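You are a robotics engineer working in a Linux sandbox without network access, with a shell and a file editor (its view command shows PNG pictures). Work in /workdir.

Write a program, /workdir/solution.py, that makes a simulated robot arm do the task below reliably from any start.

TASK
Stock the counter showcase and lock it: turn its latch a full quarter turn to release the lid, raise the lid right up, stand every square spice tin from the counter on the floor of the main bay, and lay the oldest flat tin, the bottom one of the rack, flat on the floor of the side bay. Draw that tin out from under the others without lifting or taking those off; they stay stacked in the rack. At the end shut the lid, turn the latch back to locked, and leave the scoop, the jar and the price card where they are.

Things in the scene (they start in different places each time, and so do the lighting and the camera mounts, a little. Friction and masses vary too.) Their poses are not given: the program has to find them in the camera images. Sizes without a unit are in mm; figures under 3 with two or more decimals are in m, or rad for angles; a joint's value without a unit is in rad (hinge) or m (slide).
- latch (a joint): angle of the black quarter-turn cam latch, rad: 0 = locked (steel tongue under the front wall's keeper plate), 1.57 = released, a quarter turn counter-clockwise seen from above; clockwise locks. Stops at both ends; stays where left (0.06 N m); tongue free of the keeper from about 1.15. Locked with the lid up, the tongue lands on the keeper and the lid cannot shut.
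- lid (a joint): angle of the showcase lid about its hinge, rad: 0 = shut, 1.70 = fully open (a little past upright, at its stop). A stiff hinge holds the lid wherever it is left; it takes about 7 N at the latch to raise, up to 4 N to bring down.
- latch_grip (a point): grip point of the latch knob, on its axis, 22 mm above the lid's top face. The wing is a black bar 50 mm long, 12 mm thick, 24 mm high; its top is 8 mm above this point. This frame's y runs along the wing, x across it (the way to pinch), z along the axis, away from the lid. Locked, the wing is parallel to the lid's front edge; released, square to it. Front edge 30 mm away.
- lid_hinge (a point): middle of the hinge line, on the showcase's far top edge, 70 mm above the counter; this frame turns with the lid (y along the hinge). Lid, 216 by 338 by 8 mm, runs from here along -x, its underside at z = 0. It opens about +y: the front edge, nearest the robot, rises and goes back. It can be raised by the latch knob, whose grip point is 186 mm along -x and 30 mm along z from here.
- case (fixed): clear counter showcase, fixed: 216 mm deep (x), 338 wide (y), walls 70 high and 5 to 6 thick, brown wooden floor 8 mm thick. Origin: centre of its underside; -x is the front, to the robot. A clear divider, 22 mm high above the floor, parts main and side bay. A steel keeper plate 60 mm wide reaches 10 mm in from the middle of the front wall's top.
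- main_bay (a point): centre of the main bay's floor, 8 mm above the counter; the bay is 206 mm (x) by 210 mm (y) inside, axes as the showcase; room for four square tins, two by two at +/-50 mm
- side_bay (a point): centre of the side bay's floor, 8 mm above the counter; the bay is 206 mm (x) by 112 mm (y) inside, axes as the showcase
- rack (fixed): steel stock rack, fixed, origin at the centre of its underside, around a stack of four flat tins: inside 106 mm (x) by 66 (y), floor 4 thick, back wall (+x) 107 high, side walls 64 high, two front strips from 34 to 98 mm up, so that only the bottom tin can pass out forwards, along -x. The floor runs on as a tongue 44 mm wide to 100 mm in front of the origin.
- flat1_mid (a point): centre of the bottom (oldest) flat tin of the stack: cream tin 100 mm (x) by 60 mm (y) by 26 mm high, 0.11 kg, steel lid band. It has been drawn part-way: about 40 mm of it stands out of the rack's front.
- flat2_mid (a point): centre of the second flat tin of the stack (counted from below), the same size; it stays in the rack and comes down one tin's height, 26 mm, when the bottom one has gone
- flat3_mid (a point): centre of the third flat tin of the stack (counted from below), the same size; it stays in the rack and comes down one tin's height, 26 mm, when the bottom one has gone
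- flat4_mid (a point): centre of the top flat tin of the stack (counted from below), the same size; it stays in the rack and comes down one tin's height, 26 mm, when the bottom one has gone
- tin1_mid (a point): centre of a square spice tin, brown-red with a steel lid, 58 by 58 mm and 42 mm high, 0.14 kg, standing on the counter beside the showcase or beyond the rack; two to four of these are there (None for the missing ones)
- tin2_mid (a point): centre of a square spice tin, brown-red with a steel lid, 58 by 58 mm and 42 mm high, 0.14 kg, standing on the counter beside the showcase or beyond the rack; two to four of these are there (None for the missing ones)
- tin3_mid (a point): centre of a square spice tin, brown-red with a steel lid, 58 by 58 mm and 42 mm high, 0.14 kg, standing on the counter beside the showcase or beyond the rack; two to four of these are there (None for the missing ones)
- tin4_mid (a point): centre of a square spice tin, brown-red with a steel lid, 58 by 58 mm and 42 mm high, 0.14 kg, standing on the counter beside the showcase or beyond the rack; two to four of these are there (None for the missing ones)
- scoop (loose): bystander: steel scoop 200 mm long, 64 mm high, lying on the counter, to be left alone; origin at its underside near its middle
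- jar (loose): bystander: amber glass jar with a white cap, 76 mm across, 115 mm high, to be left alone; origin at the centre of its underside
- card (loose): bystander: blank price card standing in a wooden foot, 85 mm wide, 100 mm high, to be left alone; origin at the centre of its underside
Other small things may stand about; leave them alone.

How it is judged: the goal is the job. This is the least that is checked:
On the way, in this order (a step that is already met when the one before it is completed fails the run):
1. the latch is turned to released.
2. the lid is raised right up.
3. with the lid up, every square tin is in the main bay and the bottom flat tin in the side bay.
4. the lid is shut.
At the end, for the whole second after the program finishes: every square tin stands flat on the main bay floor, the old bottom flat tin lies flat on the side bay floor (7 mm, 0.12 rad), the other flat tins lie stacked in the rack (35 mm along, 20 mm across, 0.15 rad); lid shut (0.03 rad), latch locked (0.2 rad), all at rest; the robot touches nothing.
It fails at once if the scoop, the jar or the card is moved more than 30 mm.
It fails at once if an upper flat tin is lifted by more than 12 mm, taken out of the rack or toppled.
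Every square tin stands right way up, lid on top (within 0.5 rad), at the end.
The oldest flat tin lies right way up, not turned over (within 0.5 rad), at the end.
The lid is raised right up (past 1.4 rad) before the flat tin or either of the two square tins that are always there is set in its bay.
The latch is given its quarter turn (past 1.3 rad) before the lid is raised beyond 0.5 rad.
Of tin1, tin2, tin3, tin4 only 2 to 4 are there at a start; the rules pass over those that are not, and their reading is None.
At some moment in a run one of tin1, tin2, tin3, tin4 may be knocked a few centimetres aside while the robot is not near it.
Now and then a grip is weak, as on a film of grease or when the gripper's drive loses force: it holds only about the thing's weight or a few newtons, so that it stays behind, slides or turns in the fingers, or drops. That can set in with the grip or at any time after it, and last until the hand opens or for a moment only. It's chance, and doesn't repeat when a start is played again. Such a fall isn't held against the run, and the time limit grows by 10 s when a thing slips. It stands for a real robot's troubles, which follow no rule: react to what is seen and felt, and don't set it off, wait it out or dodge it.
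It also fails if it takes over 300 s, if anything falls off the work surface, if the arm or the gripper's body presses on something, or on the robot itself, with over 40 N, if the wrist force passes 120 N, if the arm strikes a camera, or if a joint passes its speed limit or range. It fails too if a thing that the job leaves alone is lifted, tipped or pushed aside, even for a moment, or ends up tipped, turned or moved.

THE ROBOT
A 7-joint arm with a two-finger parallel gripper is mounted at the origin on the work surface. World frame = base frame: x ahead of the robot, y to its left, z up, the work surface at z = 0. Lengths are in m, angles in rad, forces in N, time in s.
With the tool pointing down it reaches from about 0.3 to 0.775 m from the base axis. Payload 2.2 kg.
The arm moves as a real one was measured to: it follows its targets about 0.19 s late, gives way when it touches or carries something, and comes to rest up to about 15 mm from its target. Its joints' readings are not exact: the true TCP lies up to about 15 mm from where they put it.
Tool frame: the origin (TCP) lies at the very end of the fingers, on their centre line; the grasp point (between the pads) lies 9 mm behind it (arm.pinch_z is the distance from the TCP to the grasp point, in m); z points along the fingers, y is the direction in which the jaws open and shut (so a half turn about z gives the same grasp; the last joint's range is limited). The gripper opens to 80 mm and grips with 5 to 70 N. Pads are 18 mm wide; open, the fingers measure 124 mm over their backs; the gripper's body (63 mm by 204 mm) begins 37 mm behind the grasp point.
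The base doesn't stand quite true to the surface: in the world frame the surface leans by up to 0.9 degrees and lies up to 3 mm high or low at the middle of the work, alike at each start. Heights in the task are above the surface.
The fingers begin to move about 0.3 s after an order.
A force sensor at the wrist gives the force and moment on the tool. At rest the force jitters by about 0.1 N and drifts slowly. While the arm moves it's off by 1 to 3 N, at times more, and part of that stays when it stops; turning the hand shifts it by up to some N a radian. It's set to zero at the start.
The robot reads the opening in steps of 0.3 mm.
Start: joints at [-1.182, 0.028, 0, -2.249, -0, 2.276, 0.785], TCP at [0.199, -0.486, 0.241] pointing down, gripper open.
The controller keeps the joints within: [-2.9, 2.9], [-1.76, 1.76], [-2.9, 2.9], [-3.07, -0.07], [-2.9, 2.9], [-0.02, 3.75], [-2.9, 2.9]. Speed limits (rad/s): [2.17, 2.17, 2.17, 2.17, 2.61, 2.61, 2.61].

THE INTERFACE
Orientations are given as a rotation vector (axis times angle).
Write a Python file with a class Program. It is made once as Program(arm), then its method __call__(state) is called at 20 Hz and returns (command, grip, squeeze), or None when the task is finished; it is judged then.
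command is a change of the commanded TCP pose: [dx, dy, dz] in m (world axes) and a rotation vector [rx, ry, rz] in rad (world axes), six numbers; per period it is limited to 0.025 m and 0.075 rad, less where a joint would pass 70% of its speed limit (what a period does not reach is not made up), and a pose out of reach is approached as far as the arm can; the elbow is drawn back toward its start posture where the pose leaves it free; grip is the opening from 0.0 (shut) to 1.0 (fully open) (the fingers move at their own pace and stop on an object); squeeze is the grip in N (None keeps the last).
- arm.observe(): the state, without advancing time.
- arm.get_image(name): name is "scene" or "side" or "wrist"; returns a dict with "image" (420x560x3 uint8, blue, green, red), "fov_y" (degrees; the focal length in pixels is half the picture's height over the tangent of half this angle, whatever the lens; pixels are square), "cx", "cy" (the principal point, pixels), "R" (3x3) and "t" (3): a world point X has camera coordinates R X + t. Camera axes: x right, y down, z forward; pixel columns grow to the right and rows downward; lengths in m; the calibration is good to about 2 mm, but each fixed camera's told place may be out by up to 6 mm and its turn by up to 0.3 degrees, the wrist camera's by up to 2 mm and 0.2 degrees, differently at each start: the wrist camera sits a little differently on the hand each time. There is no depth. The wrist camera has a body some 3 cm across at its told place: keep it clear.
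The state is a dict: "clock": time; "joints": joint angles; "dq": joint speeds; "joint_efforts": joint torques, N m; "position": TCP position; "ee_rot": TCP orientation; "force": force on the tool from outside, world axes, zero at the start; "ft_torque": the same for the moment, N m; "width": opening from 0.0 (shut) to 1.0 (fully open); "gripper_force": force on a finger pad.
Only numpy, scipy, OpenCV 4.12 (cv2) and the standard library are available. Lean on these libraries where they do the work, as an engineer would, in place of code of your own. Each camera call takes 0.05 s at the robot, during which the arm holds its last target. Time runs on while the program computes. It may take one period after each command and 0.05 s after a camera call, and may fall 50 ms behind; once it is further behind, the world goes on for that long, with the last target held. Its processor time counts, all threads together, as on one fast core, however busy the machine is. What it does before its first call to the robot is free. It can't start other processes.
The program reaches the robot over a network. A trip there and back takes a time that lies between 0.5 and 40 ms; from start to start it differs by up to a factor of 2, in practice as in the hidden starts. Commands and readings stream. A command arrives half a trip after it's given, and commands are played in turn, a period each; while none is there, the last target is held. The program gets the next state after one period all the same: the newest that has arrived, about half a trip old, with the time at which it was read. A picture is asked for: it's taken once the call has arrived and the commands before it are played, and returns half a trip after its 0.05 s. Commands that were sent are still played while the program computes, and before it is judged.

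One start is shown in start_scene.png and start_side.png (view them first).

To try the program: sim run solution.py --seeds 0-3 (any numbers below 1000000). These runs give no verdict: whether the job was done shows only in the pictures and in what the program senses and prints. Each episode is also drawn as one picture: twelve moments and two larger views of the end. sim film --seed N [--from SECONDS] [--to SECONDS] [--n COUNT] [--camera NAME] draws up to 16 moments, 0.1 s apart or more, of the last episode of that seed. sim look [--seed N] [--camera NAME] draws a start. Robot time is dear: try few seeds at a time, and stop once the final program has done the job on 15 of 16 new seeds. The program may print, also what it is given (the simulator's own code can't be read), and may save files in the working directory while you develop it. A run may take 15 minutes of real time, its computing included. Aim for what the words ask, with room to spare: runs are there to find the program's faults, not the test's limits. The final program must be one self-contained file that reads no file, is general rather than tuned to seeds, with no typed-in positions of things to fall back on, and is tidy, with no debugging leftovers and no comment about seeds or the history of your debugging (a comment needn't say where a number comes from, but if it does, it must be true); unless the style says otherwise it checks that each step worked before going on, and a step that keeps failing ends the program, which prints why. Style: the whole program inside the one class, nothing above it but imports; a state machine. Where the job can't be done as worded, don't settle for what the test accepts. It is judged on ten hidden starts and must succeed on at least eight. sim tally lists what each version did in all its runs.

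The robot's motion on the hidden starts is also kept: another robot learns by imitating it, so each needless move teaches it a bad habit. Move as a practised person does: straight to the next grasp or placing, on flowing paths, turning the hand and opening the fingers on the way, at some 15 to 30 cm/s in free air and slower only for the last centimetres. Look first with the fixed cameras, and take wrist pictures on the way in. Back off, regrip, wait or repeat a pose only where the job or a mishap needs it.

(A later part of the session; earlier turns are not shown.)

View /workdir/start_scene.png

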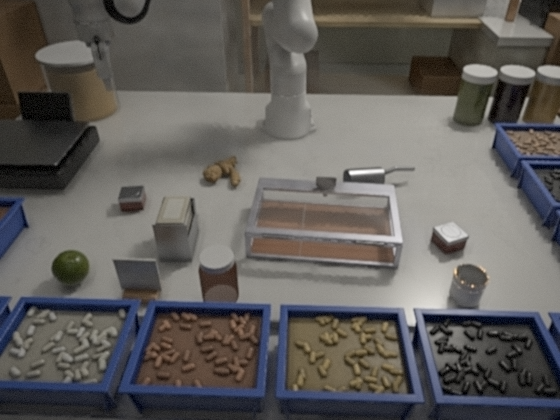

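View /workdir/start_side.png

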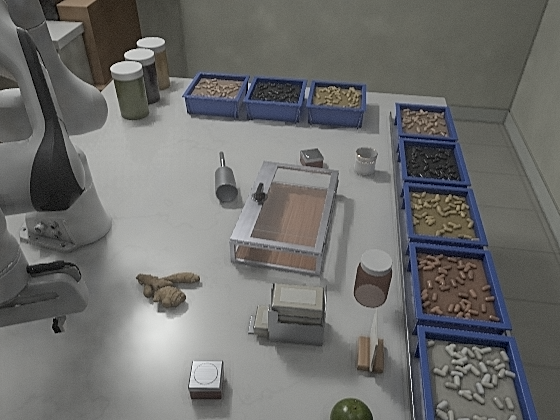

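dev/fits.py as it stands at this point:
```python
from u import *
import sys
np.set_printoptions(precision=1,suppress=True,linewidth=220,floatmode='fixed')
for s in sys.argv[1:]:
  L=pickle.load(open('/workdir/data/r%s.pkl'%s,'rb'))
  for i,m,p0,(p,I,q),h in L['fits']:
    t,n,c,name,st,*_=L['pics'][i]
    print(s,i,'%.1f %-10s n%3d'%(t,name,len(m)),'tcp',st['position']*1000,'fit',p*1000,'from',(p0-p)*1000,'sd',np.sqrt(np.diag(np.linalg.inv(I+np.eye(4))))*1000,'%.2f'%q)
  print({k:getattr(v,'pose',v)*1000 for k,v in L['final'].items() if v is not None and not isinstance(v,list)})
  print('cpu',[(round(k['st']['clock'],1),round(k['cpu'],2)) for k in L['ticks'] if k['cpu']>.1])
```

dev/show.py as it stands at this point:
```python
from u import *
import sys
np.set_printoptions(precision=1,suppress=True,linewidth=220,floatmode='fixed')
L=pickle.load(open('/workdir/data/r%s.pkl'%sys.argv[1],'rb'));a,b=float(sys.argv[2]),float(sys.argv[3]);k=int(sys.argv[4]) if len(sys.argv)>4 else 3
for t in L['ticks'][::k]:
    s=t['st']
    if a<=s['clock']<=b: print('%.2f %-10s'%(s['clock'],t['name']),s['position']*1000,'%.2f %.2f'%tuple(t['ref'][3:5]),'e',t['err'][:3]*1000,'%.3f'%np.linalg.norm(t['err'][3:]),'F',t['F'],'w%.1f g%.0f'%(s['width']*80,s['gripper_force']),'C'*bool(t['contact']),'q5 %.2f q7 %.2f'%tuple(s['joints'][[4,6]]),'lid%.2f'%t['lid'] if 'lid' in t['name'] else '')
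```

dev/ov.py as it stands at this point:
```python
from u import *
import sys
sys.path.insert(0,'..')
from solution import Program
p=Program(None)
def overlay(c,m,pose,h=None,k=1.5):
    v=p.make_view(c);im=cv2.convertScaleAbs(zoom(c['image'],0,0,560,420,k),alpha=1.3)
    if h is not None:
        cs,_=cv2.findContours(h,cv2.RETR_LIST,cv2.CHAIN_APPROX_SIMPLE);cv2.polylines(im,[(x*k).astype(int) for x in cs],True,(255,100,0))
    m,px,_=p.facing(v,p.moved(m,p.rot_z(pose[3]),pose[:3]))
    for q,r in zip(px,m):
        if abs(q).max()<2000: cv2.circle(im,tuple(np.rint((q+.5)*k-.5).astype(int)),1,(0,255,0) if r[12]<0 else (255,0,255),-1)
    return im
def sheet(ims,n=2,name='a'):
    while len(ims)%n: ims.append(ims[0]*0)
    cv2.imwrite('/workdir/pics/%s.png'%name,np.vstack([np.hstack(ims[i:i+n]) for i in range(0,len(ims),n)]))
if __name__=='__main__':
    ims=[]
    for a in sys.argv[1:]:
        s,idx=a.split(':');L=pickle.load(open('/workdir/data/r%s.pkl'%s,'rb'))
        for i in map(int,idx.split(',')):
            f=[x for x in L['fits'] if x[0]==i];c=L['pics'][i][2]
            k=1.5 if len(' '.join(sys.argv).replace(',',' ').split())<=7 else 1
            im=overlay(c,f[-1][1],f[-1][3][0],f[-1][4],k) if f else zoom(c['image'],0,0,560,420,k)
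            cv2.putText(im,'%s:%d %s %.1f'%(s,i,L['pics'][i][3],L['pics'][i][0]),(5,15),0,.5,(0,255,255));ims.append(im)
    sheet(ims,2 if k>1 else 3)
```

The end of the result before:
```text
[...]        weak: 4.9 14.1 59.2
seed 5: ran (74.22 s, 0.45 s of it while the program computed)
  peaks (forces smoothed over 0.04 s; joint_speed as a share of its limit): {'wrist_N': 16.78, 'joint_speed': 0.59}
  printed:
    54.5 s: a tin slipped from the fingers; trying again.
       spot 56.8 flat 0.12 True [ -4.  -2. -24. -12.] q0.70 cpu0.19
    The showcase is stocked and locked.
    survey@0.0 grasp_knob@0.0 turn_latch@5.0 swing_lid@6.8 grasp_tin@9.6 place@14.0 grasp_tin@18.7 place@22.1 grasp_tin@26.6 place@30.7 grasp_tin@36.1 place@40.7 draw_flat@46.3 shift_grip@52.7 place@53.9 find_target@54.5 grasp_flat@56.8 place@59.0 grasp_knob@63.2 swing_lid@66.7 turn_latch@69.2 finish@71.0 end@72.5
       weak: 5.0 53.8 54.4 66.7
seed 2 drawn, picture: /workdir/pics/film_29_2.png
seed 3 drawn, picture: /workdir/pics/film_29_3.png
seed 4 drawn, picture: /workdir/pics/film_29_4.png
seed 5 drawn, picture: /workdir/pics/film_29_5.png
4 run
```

```bash
cd /workdir/dev; python3 fits.py 4 | grep -E " (49|5.)\.[0-9] "; python3 fits.py 3 | grep -E " (39)\.[0-9] "; python3 show.py 4 52 56.5 3; python3 show.py 5 52.5 57 2
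```

View /workdir/pics/film_29_5.png

```text
4 34 50.1 grasp_knob n 48 tcp [548.2  14.6 216.3] fit [ 607.2  185.3   26.4 3092.9] from [-0.9  3.4 -1.9 -4.3] sd [ 0.4  1.3  2.4 13.8] 0.92
4 34 50.1 grasp_knob n 40 tcp [548.2  14.6 216.3] fit [ 610.4  186.9   22.7 3092.9] from [-3.2 -1.6  3.7  0.0] sd [   1.1    6.5   11.8 1000.0] 0.41
4 34 50.1 grasp_knob n 48 tcp [548.2  14.6 216.3] fit [ 607.2  185.3   26.4 3092.9] from [-0.9  3.4 -1.9 -4.3] sd [ 0.4  1.3  2.4 13.8] 0.92
4 34 50.1 grasp_knob n 40 tcp [548.2  14.6 216.3] fit [ 610.4  186.9   22.7 3092.9] from [-3.2 -1.6  3.7  0.0] sd [   1.1    6.5   11.8 1000.0] 0.41
4 35 52.3 find_target n 48 tcp [540.7 206.3 181.2] fit [ 611.3  200.7   24.0 3075.7] from [-0.9  0.1  0.5 13.0] sd [0.1 0.1 0.7 6.7] 0.75
4 35 52.3 find_target n 40 tcp [540.7 206.3 181.2] fit [ 610.4  199.8   17.6 3075.7] from [ 0.9  0.9  6.4 -0.0] sd [   0.1    0.1    0.9 1000.0] 0.82
4 36 53.0 grasp_knob n 48 tcp [557.3 185.3 218.1] fit [514.1 103.6  13.5 -95.6] from [1.1 0.9 3.0 3.7] sd [0.6 0.4 1.3 9.4] 0.95
4 36 53.0 grasp_knob n 40 tcp [557.3 185.3 218.1] fit [514.1 103.7  14.0 -95.6] from [ 0.0 -0.1 -0.5  0.0] sd [   0.8    0.5    1.7 1000.0] 0.83
4 36 53.0 grasp_knob n 48 tcp [557.3 185.3 218.1] fit [524.8 197.5  17.9 -66.6] from [ 1.0 -0.2  0.5 -1.4] sd [ 0.7  0.3  1.6 11.4] 0.57
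4 36 53.0 grasp_knob n 40 tcp [557.3 185.3 218.1] fit [522.9 197.4  13.7 -66.6] from [1.9 0.1 4.2 0.0] sd [   0.7    0.3    1.9 1000.0] 0.73
4 36 53.0 grasp_knob n 48 tcp [557.3 185.3 218.1] fit [ 611.8  197.6   26.5 3074.3] from [-1.4  0.2 -4.1  1.4] sd [0.2 0.2 1.3 9.1] 0.59
4 36 53.0 grasp_knob n 40 tcp [557.3 185.3 218.1] fit [ 610.3  197.9   15.9 3074.3] from [ 1.5 -0.3 10.6  0.0] sd [   0.2    0.2    1.5 1000.0] 0.77
4 36 53.0 grasp_knob n154 tcp [557.3 185.3 218.1] fit [537.4  -4.4  17.9 -89.9] from [ 1.8  4.6  4.5 25.7] sd [0.4 0.6 0.9 5.8] 0.65
4 37 53.7 grasp_knob n224 tcp [669.2 101.0 334.2] fit [543.6  91.6   3.7 -88.6] from [-0.4  0.1 -1.9  0.6] sd [0.4 0.4 1.2 2.2] 0.30
4 38 54.1 grasp_knob n224 tcp [706.6  82.5 307.4] fit [538.2  91.2   5.8 -59.6] from [ 0.5  0.4  1.3 -3.7] sd [0.3 0.2 0.4 1.5] 0.30
4 40 57.0 grasp_knob n224 tcp [699.4  82.4 327.2] fit [539.3  91.0   4.6 -64.1] from [-0.3  0.5 -0.7 -3.8] sd [0.3 0.3 0.6 1.5] 0.30
4 41 57.5 grasp_knob n224 tcp [700.1  82.4 311.8] fit [538.9  91.2   6.2 -61.5] from [ 0.1  1.4  0.7 -6.4] sd [0.3 0.3 0.5 1.6] 0.30
4 42 57.6 grasp_knob n224 tcp [701.6  82.6 297.7] fit [546.3  91.2   8.3 -57.9] from [-1.3  1.3 -2.4 -9.9] sd [0.2 0.2 0.4 1.3] 0.31
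3 26 39.0 grasp_knob n 48 tcp [522.5   4.9 216.4] fit [482.9 182.0  15.2  13.0] from [ 2.0 -2.3  2.9  7.6] sd [ 1.1  1.2  2.3 13.3] 0.80
3 26 39.0 grasp_knob n 40 tcp [522.5   4.9 216.4] fit [479.4 185.6   9.2  13.0] from [ 3.5 -3.6  6.0 -0.0] sd [   1.2    1.5    2.6 1000.0] 0.77
3 26 39.0 grasp_knob n 48 tcp [522.5   4.9 216.4] fit [479.2 111.4  34.8  33.8] from [ -3.8   5.5  -8.7 -11.4] sd [ 0.7  0.6  1.5 12.2] 0.46
3 26 39.0 grasp_knob n 40 tcp [522.5   4.9 216.4] fit [482.5 107.8  42.9  33.8] from [-3.3  3.6 -8.1  0.0] sd [   0.9    0.8    1.9 1000.0] 0.38
3 26 39.0 grasp_knob n 48 tcp [522.5   4.9 216.4] fit [472.3 121.6  14.4  29.1] from [ 1.1 -0.7  1.7 -6.6] sd [ 0.7  0.6  1.4 10.6] 0.67
3 26 39.0 grasp_knob n 40 tcp [522.5   4.9 216.4] fit [468.9 123.3   9.8  29.1] from [ 3.3 -1.6  4.6  0.0] sd [   0.8    0.7    1.7 1000.0] 0.81
3 26 39.0 grasp_knob n154 tcp [522.5   4.9 216.4] fit [513.5 -13.2  18.7  18.5] from [-0.0  0.1  1.4  8.9] sd [0.3 0.1 0.8 4.9] 0.64
3 27 39.7 grasp_knob n224 tcp [625.7  68.8 324.1] fit [517.9  84.9  12.1   8.6] from [-0.6  2.0 -3.3 -7.8] sd [0.2 0.4 0.8 2.6] 0.53
52.07 find_target [540.0 203.7 181.3] -0.07 0.00 e [ 0.1  2.1 -0.7] 0.021 F [ 0.6  0.3 -0.5] w80.0 g0  q5 -0.03 q7 1.22 
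52.22 find_target [540.5 205.6 181.0] -0.07 0.00 e [-0.5  0.4 -2.5] 0.015 F [ 0.7  0.2 -0.5] w80.0 g0  q5 -0.03 q7 1.23 
52.45 grasp_knob [541.1 208.3 181.6] -0.07 0.00 e [-1.1 -2.4 -3.1] 0.008 F [ 0.0  0.2 -0.0] w80.0 g0  q5 -0.03 q7 1.24 
52.60 grasp_knob [541.3 208.0 181.6] -0.07 0.00 e [-1.1 -2.5 -2.5] 0.007 F [-0.0  0.2 -0.2] w80.0 g0  q5 -0.03 q7 1.24 
52.75 grasp_knob [543.5 204.1 183.8] -0.07 0.00 e [-2.1 -1.2 -0.9] 0.004 F [-0.2 -0.1 -0.6] w76.7 g0  q5 -0.03 q7 1.24 
52.90 grasp_knob [550.8 195.3 198.6] -0.07 0.00 e [-4.5 -2.3 -0.9] 0.022 F [ 0.1  0.5 -0.8] w62.9 g0  q5 -0.03 q7 1.23 
53.13 grasp_knob [571.6 168.1 251.0] -0.07 0.00 e [-5.7 -5.8 -7.9] 0.026 F [0.2 0.0 1.6] w44.8 g0  q5 -0.02 q7 1.18 
53.28 grasp_knob [587.0 152.2 276.9] -0.07 0.00 e [  4.4 -10.5  -4.6] 0.031 F [-0.6  0.2 -0.1] w44.0 g0  q5 -0.02 q7 1.14 
53.43 grasp_knob [606.6 135.6 298.4] -0.07 0.00 e [ 5.4 -6.1 -9.3] 0.028 F [-0.6  0.0 -0.2] w44.0 g0  q5 -0.01 q7 1.10 
53.58 grasp_knob [636.7 117.5 320.8] -0.07 0.00 e [  3.5  -1.9 -13.6] 0.025 F [ 0.5 -0.2  0.7] w44.0 g0  q5 -0.01 q7 1.06 
53.73 grasp_knob [669.2 101.0 334.2] -0.08 0.00 e [ 4.8 -0.6 -9.4] 0.021 F [ 0.8  0.2 -0.1] w44.0 g0  q5 -0.00 q7 1.02 
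53.97 grasp_knob [704.2  85.4 321.1] -0.08 0.00 e [ 6.7 -1.9  7.0] 0.014 F [ 1.2 -0.1 -0.1] w44.0 g0  q5 0.00 q7 0.99 
54.20 grasp_knob [707.4  79.4 292.6] -0.08 0.00 e [ 3.6 -0.3 12.1] 0.024 F [ 0.0  0.2 -2.1] w44.0 g0  q5 0.00 q7 0.98 
54.35 grasp_knob [708.5  77.4 286.5] -0.07 0.00 e [-1.0  0.9  5.7] 0.025 F [-0.7  0.3 -0.7] w44.0 g0  q5 0.00 q7 0.98 
54.50 grasp_knob [710.4  77.6 279.7] -0.07 0.00 e [-5.5  1.6  4.3] 0.012 F [-0.2 -0.1 -0.5] w44.0 g0  q5 0.01 q7 0.97 
54.65 grasp_knob [709.5  77.4 267.5] -0.07 0.00 e [-6.6  2.5  6.1] 0.008 F [-0.7  0.3 -0.4] w44.0 g0  q5 0.01 q7 0.97 
54.80 grasp_knob [706.9  77.4 257.1] -0.07 0.00 e [-4.9  2.9  6.2] 0.011 F [-0.4  0.1 -1.3] w44.0 g0  q5 0.01 q7 0.96 
54.95 grasp_knob [705.0  78.3 255.1] -0.07 0.00 e [-3.4  2.2  2.0] 0.010 F [-0.6  0.3 -0.7] w44.0 g0  q5 0.01 q7 0.96 
55.10 grasp_knob [703.9  79.4 258.3] -0.07 0.00 e [-2.4  1.1 -1.7] 0.005 F [-0.0  0.2 -0.7] w40.7 g0 C q5 0.01 q7 0.96 
55.25 grasp_knob [703.5  82.8 259.2] -0.07 0.00 e [-2.0 -2.3 -2.6] 0.007 F [ 0.2 -4.6  1.9] w28.9 g10 C q5 0.01 q7 0.96 
55.40 find_knob  [703.4  82.4 259.3] -0.07 0.00 e [-0.0 -0.1  0.0] 0.008 F [ 0.9  0.9 -0.4] w28.9 g10 C q5 0.01 q7 0.96 
55.55 find_knob  [703.5  82.5 259.4] -0.07 0.00 e [-0.0 -0.1 -0.0] 0.008 F [ 1.4  0.7 -1.9] w28.9 g10 C q5 0.01 q7 0.96 
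55.70 find_knob  [703.4  82.5 259.4] -0.07 0.00 e [-0.0 -0.1 -0.0] 0.008 F [ 1.3  0.4 -1.5] w29.2 g4 C q5 0.01 q7 0.96 
55.85 find_knob  [703.5  82.5 259.8] -0.07 0.00 e [-0.1 -0.1 -0.5] 0.008 F [-0.2  0.4 -0.8] w41.0 g0  q5 0.01 q7 0.96 
56.00 find_knob  [703.5  82.5 260.4] -0.07 0.00 e [-0.1 -0.1 -1.0] 0.009 F [-0.4  0.3 -0.8] w43.7 g0  q5 0.01 q7 0.96 
56.15 find_knob  [703.9  82.5 263.3] -0.07 0.00 e [-0.4 -0.2 -2.5] 0.012 F [ 0.1  0.5 -1.6] w44.0 g0  q5 0.01 q7 0.96 
56.30 find_knob  [703.4  82.6 277.9] -0.07 0.00 e [-0.0 -0.2 -5.1] 0.015 F [-0.7  0.4 -2.6] w44.0 g0  q5 0.01 q7 0.96 
56.45 find_knob  [702.0  82.5 305.5] -0.07 0.00 e [ 1.4 -0.2 -7.0] 0.014 F [-0.1 -0.2 -1.0] w44.0 g0  q5 0.01 q7 0.96 
52.56 draw_flat  [ 384.3 -204.6   11.3] -0.11 0.00 e [2.3 0.3 1.7] 0.007 F [-0.0 -0.2  0.2] w66.4 g0  q5 -0.06 q7 0.46 
52.66 shift_grip [ 383.5 -204.4   11.0] -0.11 0.00 e [3.0 0.1 2.0] 0.007 F [0.2 0.2 0.2] w74.2 g0  q5 -0.06 q7 0.46 
52.85 shift_grip [ 383.7 -204.0   11.0] -0.11 0.00 e [ 2.8 -0.2  2.0] 0.006 F [0.3 0.3 0.3] w75.9 g0  q5 -0.06 q7 0.46 
52.95 shift_grip [ 383.8 -203.8   11.0] -0.12 0.00 e [ 3.5 -0.6  2.1] 0.005 F [0.1 0.1 0.1] w75.9 g0  q5 -0.06 q7 0.46 
53.05 shift_grip [ 385.6 -203.9   11.7] -0.12 0.00 e [ 4.0 -0.8  1.7] 0.004 F [-0.4  0.3 -0.2] w75.9 g0  q5 -0.06 q7 0.46 
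53.15 shift_grip [ 392.1 -205.5   14.5] -0.12 0.00 e [ 2.6  0.3 -0.5] 0.005 F [-0.7  0.3 -0.4] w75.9 g0  q5 -0.06 q7 0.46 
53.25 shift_grip [ 402.4 -208.1   19.2] -0.12 0.00 e [ 2.2  1.6 -4.0] 0.006 F [0.3 0.1 0.5] w75.9 g0  q5 -0.06 q7 0.47 
53.35 shift_grip [ 411.9 -209.6   23.4] -0.12 0.00 e [ 3.1  1.8 -7.0] 0.009 F [ 1.1 -0.3  0.9] w75.9 g0  q5 -0.06 q7 0.47 
53.45 shift_grip [ 417.1 -209.5   24.9] -0.12 0.00 e [ 4.1  0.9 -7.7] 0.011 F [ 0.6 -0.0  0.7] w75.9 g0  q5 -0.06 q7 0.48 
53.55 shift_grip [ 418.3 -208.3   23.6] -0.12 0.00 e [ 4.5 -0.5 -6.2] 0.010 F [ 0.3 -0.0  0.8] w75.9 g0  q5 -0.06 q7 0.48 
53.65 shift_grip [ 418.3 -207.3   21.3] -0.12 0.00 e [ 4.8 -1.5 -3.9] 0.007 F [0.2 0.4 0.5] w73.2 g0 C q5 -0.05 q7 0.48 
53.75 shift_grip [ 418.7 -207.2   19.3] -0.12 0.00 e [ 4.3 -1.6 -1.8] 0.006 F [0.2 0.1 0.1] w64.4 g0 C q5 -0.05 q7 0.48 
53.85 shift_grip [ 419.9 -207.9   18.6] -0.12 0.00 e [ 3.1 -0.9 -1.1] 0.004 F [-0.8  0.8  4.0] w59.1 g50 C q5 -0.05 q7 0.48 
53.95 place      [ 420.7 -208.3   18.6] -0.12 0.00 e [ 2.3 -0.5 -1.2] 0.003 F [0.0 0.2 1.0] w59.1 g50  q5 -0.05 q7 0.48 
54.05 place      [ 420.9 -208.3   18.6] -0.12 0.00 e [ 2.2 -0.5 -1.2] 0.003 F [ 0.2  0.1 -0.1] w59.6 g6  q5 -0.05 q7 0.48 
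54.15 place      [ 421.0 -208.3   18.7] -0.12 0.00 e [ 2.0 -0.5 -0.9] 0.003 F [-0.3  0.1 -0.6] w59.6 g5  q5 -0.05 q7 0.48 
54.25 place      [ 421.9 -208.8   20.0] -0.12 0.00 e [1.1 0.0 1.2] 0.007 F [ 0.0  0.2 -0.7] w59.6 g5  q5 -0.05 q7 0.48 
54.35 place      [ 423.6 -210.0   26.8] -0.12 0.00 e [-0.6  1.2  4.1] 0.012 F [ 0.5  0.1 -0.6] w59.6 g5  q5 -0.04 q7 0.48 
54.45 find_target [ 426.2 -211.9   42.7] -0.12 0.00 e [-3.2  3.1  5.1] 0.017 F [ 0.6 -0.1 -0.4] w43.0 g0  q5 -0.04 q7 0.48 
54.55 find_target [ 429.7 -213.6   66.0] -0.12 0.00 e [-6.6  5.0  4.2] 0.017 F [ 0.3 -0.3  0.7] w23.1 g0  q5 -0.04 q7 0.48 
54.65 find_target [ 434.1 -212.6   89.7] -0.12 0.00 e [-9.6  6.7  2.8] 0.011 F [ 0.8 -0.4  1.7] w5.0 g0  q5 -0.04 q7 0.48 
54.75 find_target [ 436.1 -209.0  104.1] -0.12 0.00 e [-9.5  7.6  1.0] 0.007 F [ 0.2 -0.3  2.2] w0.5 g0  q5 -0.03 q7 0.48 
54.85 find_target [ 434.6 -205.0  108.2] -0.12 0.00 e [-7.1  5.5 -0.4] 0.008 F [0.1 0.2 1.7] w3.3 g0  q5 -0.03 q7 0.48 
54.95 find_target [ 431.1 -202.0  106.6] -0.12 0.00 e [-3.6  2.4  1.1] 0.003 F [-0.1 -0.3  1.3] w12.1 g0  q5 -0.03 q7 0.48 
55.05 find_target [ 428.0 -199.9  104.3] -0.12 0.00 e [-0.5  0.4  3.5] 0.007 F [0.2 0.0 1.0] w21.9 g0  q5 -0.02 q7 0.48 
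55.15 find_target [ 426.5 -199.0  103.2] -0.12 0.00 e [ 1.0 -0.5  4.6] 0.010 F [-0.0 -0.5  0.8] w31.7 g0  q5 -0.02 q7 0.48 
55.25 find_target [ 426.5 -199.0  103.3] -0.12 0.00 e [ 1.0 -0.6  4.5] 0.009 F [ 0.5 -0.2  0.8] w41.7 g0  q5 -0.02 q7 0.48 
55.35 find_target [ 426.8 -199.1  104.0] -0.12 0.00 e [ 0.7 -0.4  3.8] 0.008 F [ 0.0 -0.2  0.9] w51.5 g0  q5 -0.02 q7 0.48 
55.45 find_target [ 427.3 -199.3  105.1] -0.12 0.00 e [ 0.2 -0.3  2.7] 0.006 F [ 0.2 -0.1  0.9] w61.6 g0  q5 -0.02 q7 0.48 
55.55 find_target [ 428.2 -199.5  107.0] -0.12 0.00 e [-0.7 -0.1  1.0] 0.002 F [ 0.2 -0.4  0.5] w71.4 g0  q5 -0.02 q7 0.48 
55.65 find_target [ 428.6 -199.8  111.8] -0.12 0.00 e [-1.1  0.1 -0.6] 0.002 F [-0.0 -0.6  0.4] w78.7 g0  q5 -0.02 q7 0.48 
55.75 find_target [ 428.3 -199.9  122.1] -0.12 0.00 e [-0.7 -0.4 -1.5] 0.004 F [-0.6 -0.1 -0.8] w80.0 g0  q5 -0.02 q7 0.48 
55.85 find_target [ 429.0 -200.9  140.0] -0.12 0.00 e [-1.2 -1.1 -3.1] 0.009 F [-0.3 -0.2  0.1] w80.0 g0  q5 -0.02 q7 0.48 
55.95 find_target [ 430.4 -203.1  162.5] -0.12 0.00 e [-2.5 -1.6 -4.4] 0.011 F [-0.0  0.0  1.8] w80.0 g0  q5 -0.02 q7 0.48 
56.05 find_target [ 431.1 -205.2  183.0] -0.12 0.00 e [-2.9 -2.2 -4.8] 0.015 F [ 0.8 -0.0  2.8] w80.0 g0  q5 -0.01 q7 0.48 
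56.15 find_target [ 430.5 -206.5  196.3] -0.12 0.00 e [-2.0 -2.8 -4.4] 0.019 F [-0.3 -0.4  2.1] w80.0 g0  q5 -0.01 q7 0.48 
56.25 find_target [ 429.9 -207.6  201.2] -0.12 0.00 e [-1.4 -2.9 -2.6] 0.021 F [-0.1 -0.1  2.3] w80.0 g0  q5 -0.01 q7 0.48 
56.35 find_target [ 428.0 -207.9  198.6] -0.12 0.00 e [ 0.6 -3.5 -0.4] 0.016 F [-0.1 -0.1  1.5] w80.0 g0  q5 -0.01 q7 0.47 
56.45 find_target [ 424.8 -207.5  191.9] -0.12 0.00 e [ 3.9 -4.6 -0.8] 0.011 F [-0.2 -0.2  0.8] w80.0 g0  q5 -0.00 q7 0.46 
56.55 find_target [ 422.8 -207.6  185.9] -0.12 0.00 e [ 5.9 -4.7 -2.6] 0.019 F [-0.3 -0.3  0.6] w80.0 g0  q5 -0.00 q7 0.45 
56.65 find_target [ 422.4 -208.0  182.6] -0.12 0.00 e [ 6.3 -4.2 -2.3] 0.022 F [-0.1 -0.3  0.8] w80.0 g0  q5 -0.00 q7 0.45 
56.75 grasp_flat [ 423.3 -208.7  181.5] -0.12 0.00 e [ 5.4 -3.6 -1.7] 0.018 F [ 0.0 -0.0  0.8] w80.0 g0  q5 -0.00 q7 0.45
```

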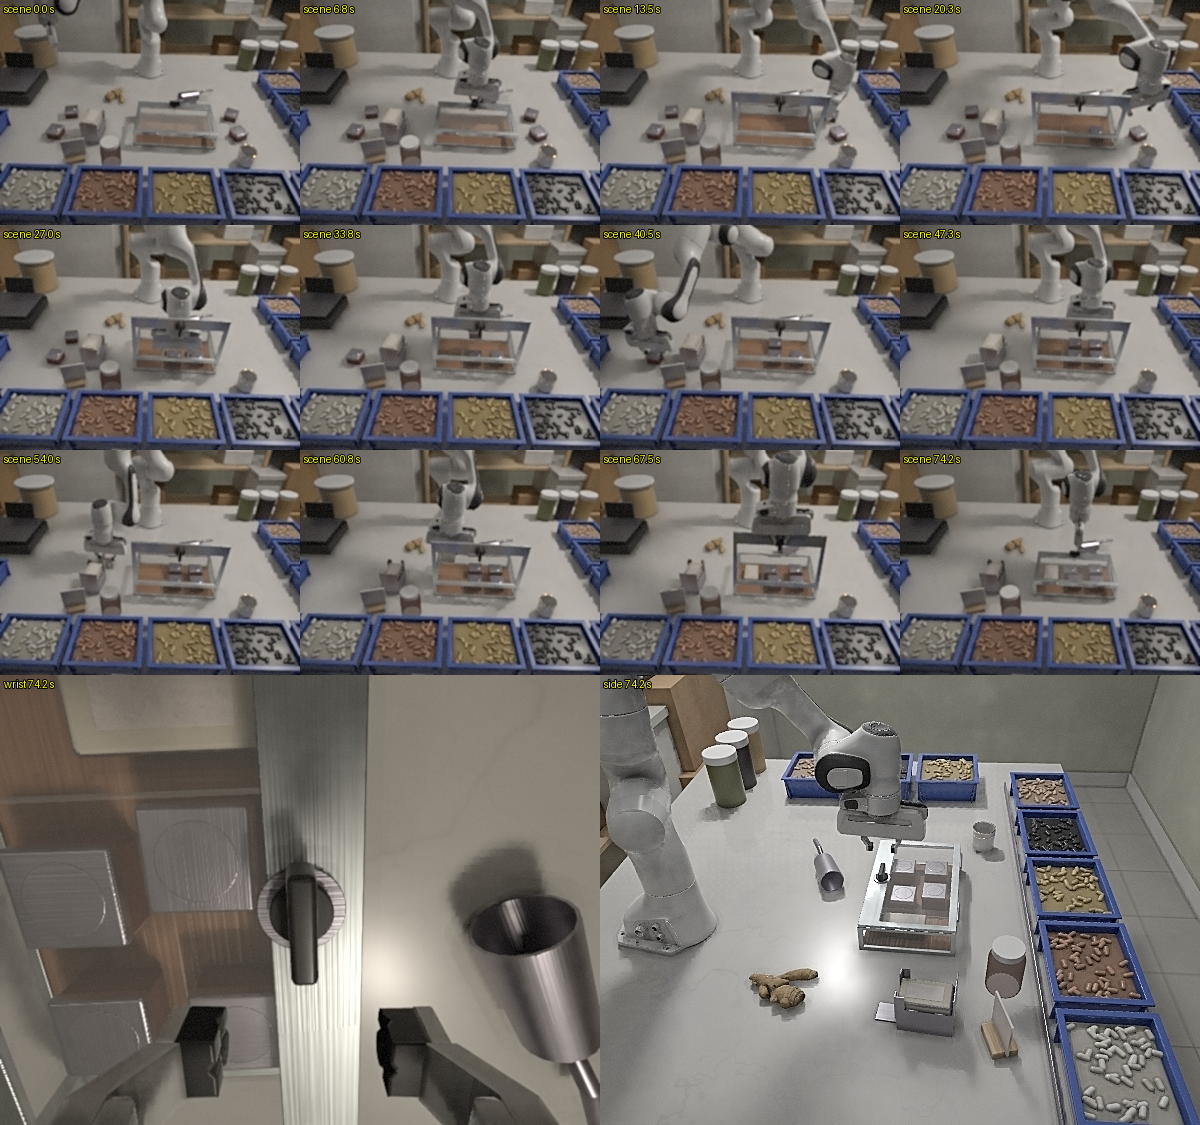

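```bash
cd /workdir/dev; for s in 2 3 4 5; do python3 fits.py $s | grep -E "n224|case"; done;  python3 ov.py 4:34,37,38,42 3:27,28
```

View /workdir/pics/a.png

```text
2 41 57.7 grasp_knob n224 tcp [631.9  62.6 326.5] fit [524.1  88.7  10.6 -98.8] from [ 1.8 -2.2  4.9 16.3] sd [0.3 0.5 0.9 2.9] 0.31
2 42 58.0 grasp_knob n224 tcp [677.3  73.1 319.9] fit [515.3  84.9   4.4 -69.6] from [ 0.7  0.8  2.3 -4.0] sd [0.3 0.3 0.6 1.7] 0.26
{'case': array([527.8,  94.1,   6.4, -73.0]), 'case_seen': array([525.8, 103.0,   0.0, -74.8]), 'case_shut': array([528.2,  96.5,   2.3, -74.2]), 'case_open': array([524.3,  90.3,  10.6, -98.5]), 'rack': array([ 609.3, -216.0,    0.0,  -99.7]), 'flat': array([511.3,  -9.6,  18.9, -79.3])}
3 27 39.7 grasp_knob n224 tcp [625.7  68.8 324.1] fit [517.9  84.9  12.1   8.6] from [-0.6  2.0 -3.3 -7.8] sd [0.2 0.4 0.8 2.6] 0.53
3 28 40.0 grasp_knob n224 tcp [670.4  83.8 318.4] fit [513.1  84.1   9.4  15.1] from [-0.3 -0.2  1.6  2.0] sd [0.3 0.2 0.5 1.3] 0.32
{'case': array([520.6,  91.6,   6.1,  24.1]), 'case_seen': array([519.5,  94.5,   0.0,  15.6]), 'case_shut': array([522.7,  94.2,   4.8,  25.9]), 'case_open': array([513.8,  85.7,  10.1,  13.7]), 'rack': array([ 589.1, -228.0,    0.0,  -83.4]), 'flat': array([513.5, -13.2,  18.7,  18.5])}
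4 37 53.7 grasp_knob n224 tcp [669.2 101.0 334.2] fit [543.6  91.6   3.7 -88.6] from [-0.4  0.1 -1.9  0.6] sd [0.4 0.4 1.2 2.2] 0.30
4 38 54.1 grasp_knob n224 tcp [706.6  82.5 307.4] fit [538.2  91.2   5.8 -59.6] from [ 0.5  0.4  1.3 -3.7] sd [0.3 0.2 0.4 1.5] 0.30
4 40 57.0 grasp_knob n224 tcp [699.4  82.4 327.2] fit [539.3  91.0   4.6 -64.1] from [-0.3  0.5 -0.7 -3.8] sd [0.3 0.3 0.6 1.5] 0.30
4 41 57.5 grasp_knob n224 tcp [700.1  82.4 311.8] fit [538.9  91.2   6.2 -61.5] from [ 0.1  1.4  0.7 -6.4] sd [0.3 0.3 0.5 1.6] 0.30
4 42 57.6 grasp_knob n224 tcp [701.6  82.6 297.7] fit [546.3  91.2   8.3 -57.9] from [-1.3  1.3 -2.4 -9.9] sd [0.2 0.2 0.4 1.3] 0.31
{'case': array([552.6, 101.7,   8.4, -71.1]), 'case_seen': array([537.2, 107.1,   0.0, -76.2]), 'case_shut': array([553.1, 104.2,   7.3, -71.3]), 'case_open': array([545.3,  92.0,   7.5, -61.5]), 'rack': array([ 600.2, -229.9,    0.0,  -75.0]), 'flat': array([537.4,  -4.4,  17.9, -89.9])}
5 45 65.0 grasp_knob n224 tcp [656.0  85.9 328.4] fit [542.5 108.0  11.1 -65.3] from [0.4 0.1 1.8 5.4] sd [0.3 0.5 0.9 3.0] 0.35
5 46 65.2 grasp_knob n224 tcp [695.5  96.8 320.3] fit [538.3 106.0   9.9 -48.1] from [ 1.2 -0.0  5.2 -0.2] sd [0.3 0.2 0.5 1.4] 0.32
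{'case': array([547.0, 111.8,   7.0, -33.6]), 'case_seen': array([539.3, 120.2,   0.0, -41.1]), 'case_shut': array([548.2, 115.0,   4.7, -35.0]), 'case_open': array([538.9, 108.0,  10.4, -51.9]), 'rack': array([ 584.0, -228.8,    0.0, -118.5]), 'flat': array([531.8,   6.9,  19.5, -36.7])}
```

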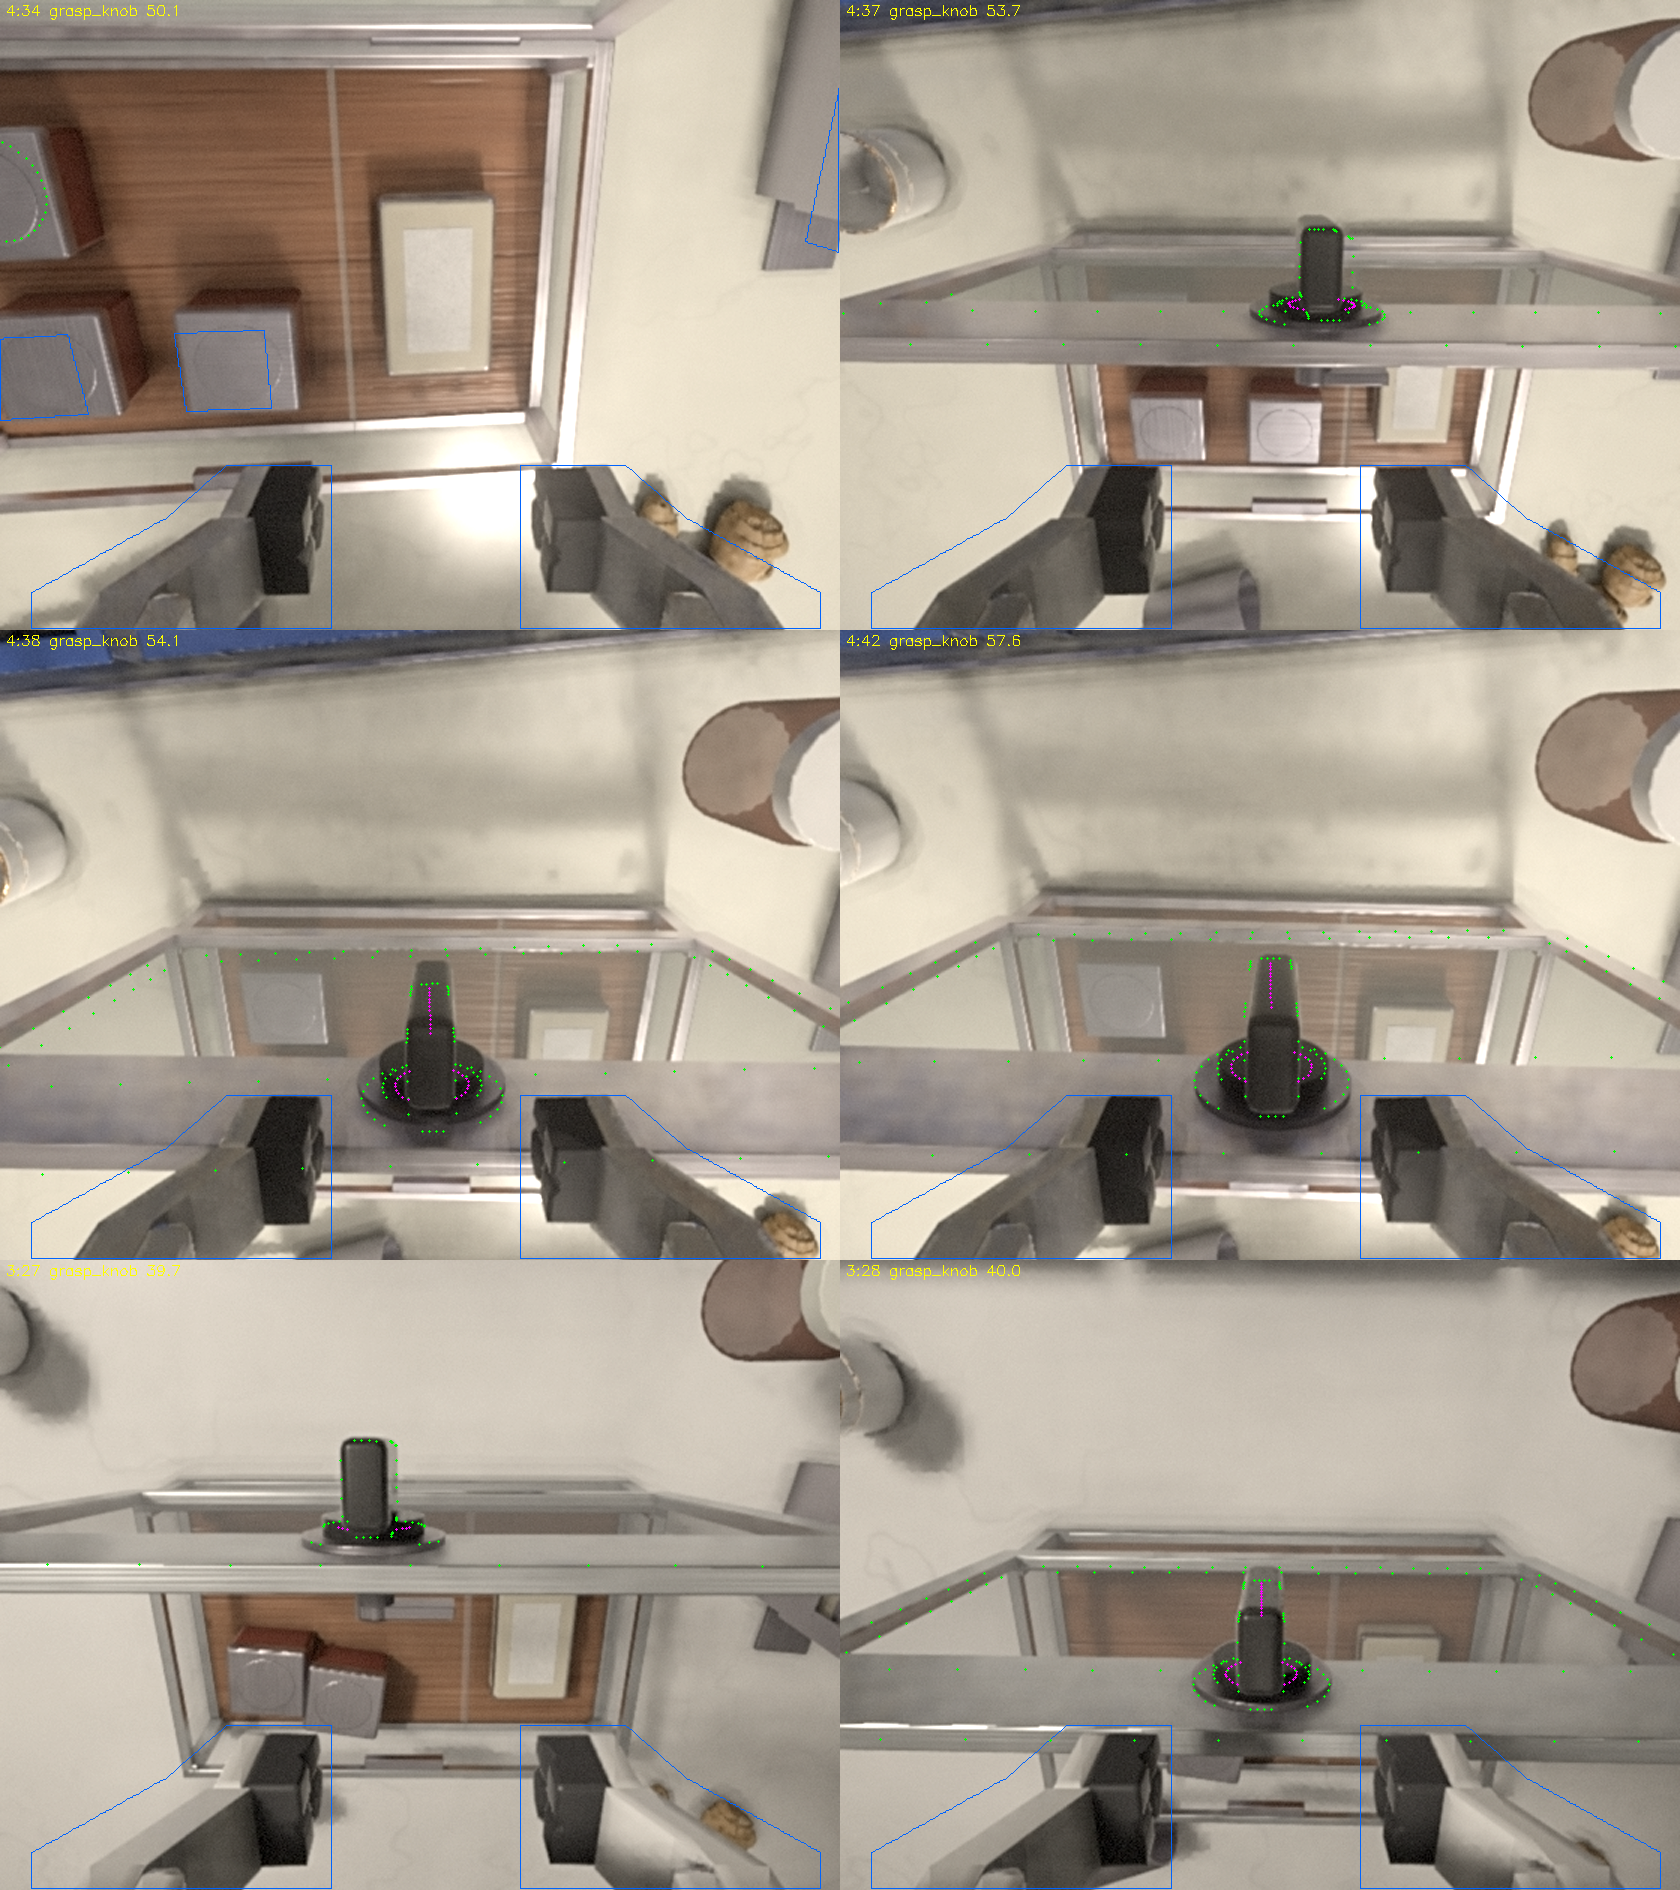

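```bash
cd /workdir/dev; cat > m5.py <<'E'
from ov import *
from types import SimpleNamespace as NS
np.set_printoptions(precision=1,suppress=True,linewidth=220,floatmode='fixed')
p.arm=NS(pinch_z=.009)
ims=[]
for s in (2,3,4,5):
    L=pickle.load(open('/workdir/data/r%d.pkl'%s,'rb'));F=L['final']
    neutral=p.make_view(L['pics'][2][2]).typical
    T=[k for k in L['ticks'] if k['name']=='swing_lid' and k['st']['clock']<15]
    stop=[k for k in T if k['op']>0][0]
    p.case_shut=F['case_shut'];p.case_open=NS(pose=F['case_shut'].pose.copy())
    mem=p.case_open.pose+np.r_[stop['st']['position']-p.knob_pose(1.7,np.pi/2)[:3],0]
    print(s,'shut',F['case_shut'].pose*1000,'mem',mem*1000,'F',stop['F'],'relaxed',(T[-1]['st']['position']-stop['st']['position'])*1000)
    knob=p.moved(p.moved(p.knob_near,p.rot_z(np.pi/2),p.KNOB),p.rot_y(1.7),p.HINGE)
    for i,m,p0,(pp,I,q),h in L['fits']:
        if len(m)!=224: continue
        c=L['pics'][i][2];v=p.make_view(c,neutral);v.hidden=h;o=''
        for mod in (knob,m):
            a,sc=p.search([v],mod,mem,(.012,.012,.012),.0015,[0],2)
            b,I,q=p.refine(v,mod,a)
            kp=lambda z:p.to_world(z,p.HINGE+p.rot_y(1.7)@p.KNOB)
            o+=' | %s %.2f -> %s q%.2f'%((a-mem)[:3]*1000,sc,(kp(b)-kp(mem))*1000,q)
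            if mod is knob and len(ims)<12: ims.append(overlay(c,knob,b,None,1.5)[200:560,220:640])
        print('  ',i,o)
sheet(ims,4)
E
python3 m5.py
```

View /workdir/pics/a.png

```text
2 shut [528.2  96.5   2.3 -74.2] mem [525.9  86.5  10.7 -74.2] F [-13.0  -5.2   9.6] relaxed [0.0 0.3 0.0]
   41  | [-1.5  0.0  9.0] 0.59 -> [-2.0  0.4  7.9] q0.33 | [-1.5  0.0  4.5] 0.56 -> [-2.9  0.0  0.5] q0.28
   42  | [-10.5  -1.5   1.5] 0.60 -> [-14.2  -0.9  -5.5] q0.35 | [-9.0 -1.5 -1.5] 0.54 -> [-8.0 -1.5 -2.1] q0.30
3 shut [522.7  94.2   4.8  25.9] mem [523.3  84.0  10.0  25.9] F [-13.1  -6.4   7.7] relaxed [2.5 0.7 0.0]
   27  | [-6.0  0.0 -6.0] 0.65 -> [-8.3 -0.8 -8.0] q0.41 | [-6.0  0.0 -6.0] 0.65 -> [-8.5 -1.2 -7.6] q0.44
   28  | [-12.0  -1.5  -1.5] 0.59 -> [-13.9  -1.6  -5.8] q0.38 | [-10.5  -1.5   1.5] 0.55 -> [-9.8 -1.8 -0.3] q0.33
4 shut [553.1 104.2   7.3 -71.3] mem [554.2  92.7  12.0 -71.3] F [-13.8  -6.2   5.7] relaxed [ 4.3  0.8 -0.4]
   37  | [-10.5  -3.0 -12.0] 0.58 -> [-8.7 -0.4 -4.6] q0.34 | [-9.0 -3.0 -9.0] 0.53 -> [-10.4  -4.0 -11.1] q0.28
   38  | [-7.5  0.0 -4.5] 0.65 -> [-5.6 -0.8 -0.1] q0.36 | [-10.5   0.0  -1.5] 0.55 -> [-10.7  -0.3  -3.1] q0.35
   40  | [-12.0   0.0  -4.5] 0.58 -> [-12.5  -0.8  -6.9] q0.41 | [-12.0   0.0  -4.5] 0.52 -> [-10.8  -0.9  -4.4] q0.31
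   41  | [-12.0   0.0  -3.0] 0.64 -> [-13.5  -0.2  -6.4] q0.42 | [-12.0   0.0  -3.0] 0.55 -> [-10.9  -0.3  -3.1] q0.31
   42  | [-7.5  0.0 -4.5] 0.64 -> [-6.8  0.5 -4.5] q0.35 | [-10.5   0.0  -1.5] 0.53 -> [-10.9   0.0  -2.9] q0.36
5 shut [548.2 115.0   4.7 -35.0] mem [545.9 105.0  10.1 -35.0] F [-13.3  -4.8   9.4] relaxed [1.6 0.7 0.1]
   45  | [-1.5 -1.5 -1.5] 0.62 -> [-2.3 -2.5 -1.3] q0.41 | [-1.5 -1.5 -1.5] 0.60 -> [-2.2 -2.5 -0.9] q0.40
   46  | [-10.5  -1.5  -6.0] 0.64 -> [-11.7  -1.6  -8.9] q0.40 | [-7.5 -1.5 -3.0] 0.57 -> [-6.8 -1.8 -2.6] q0.30
```

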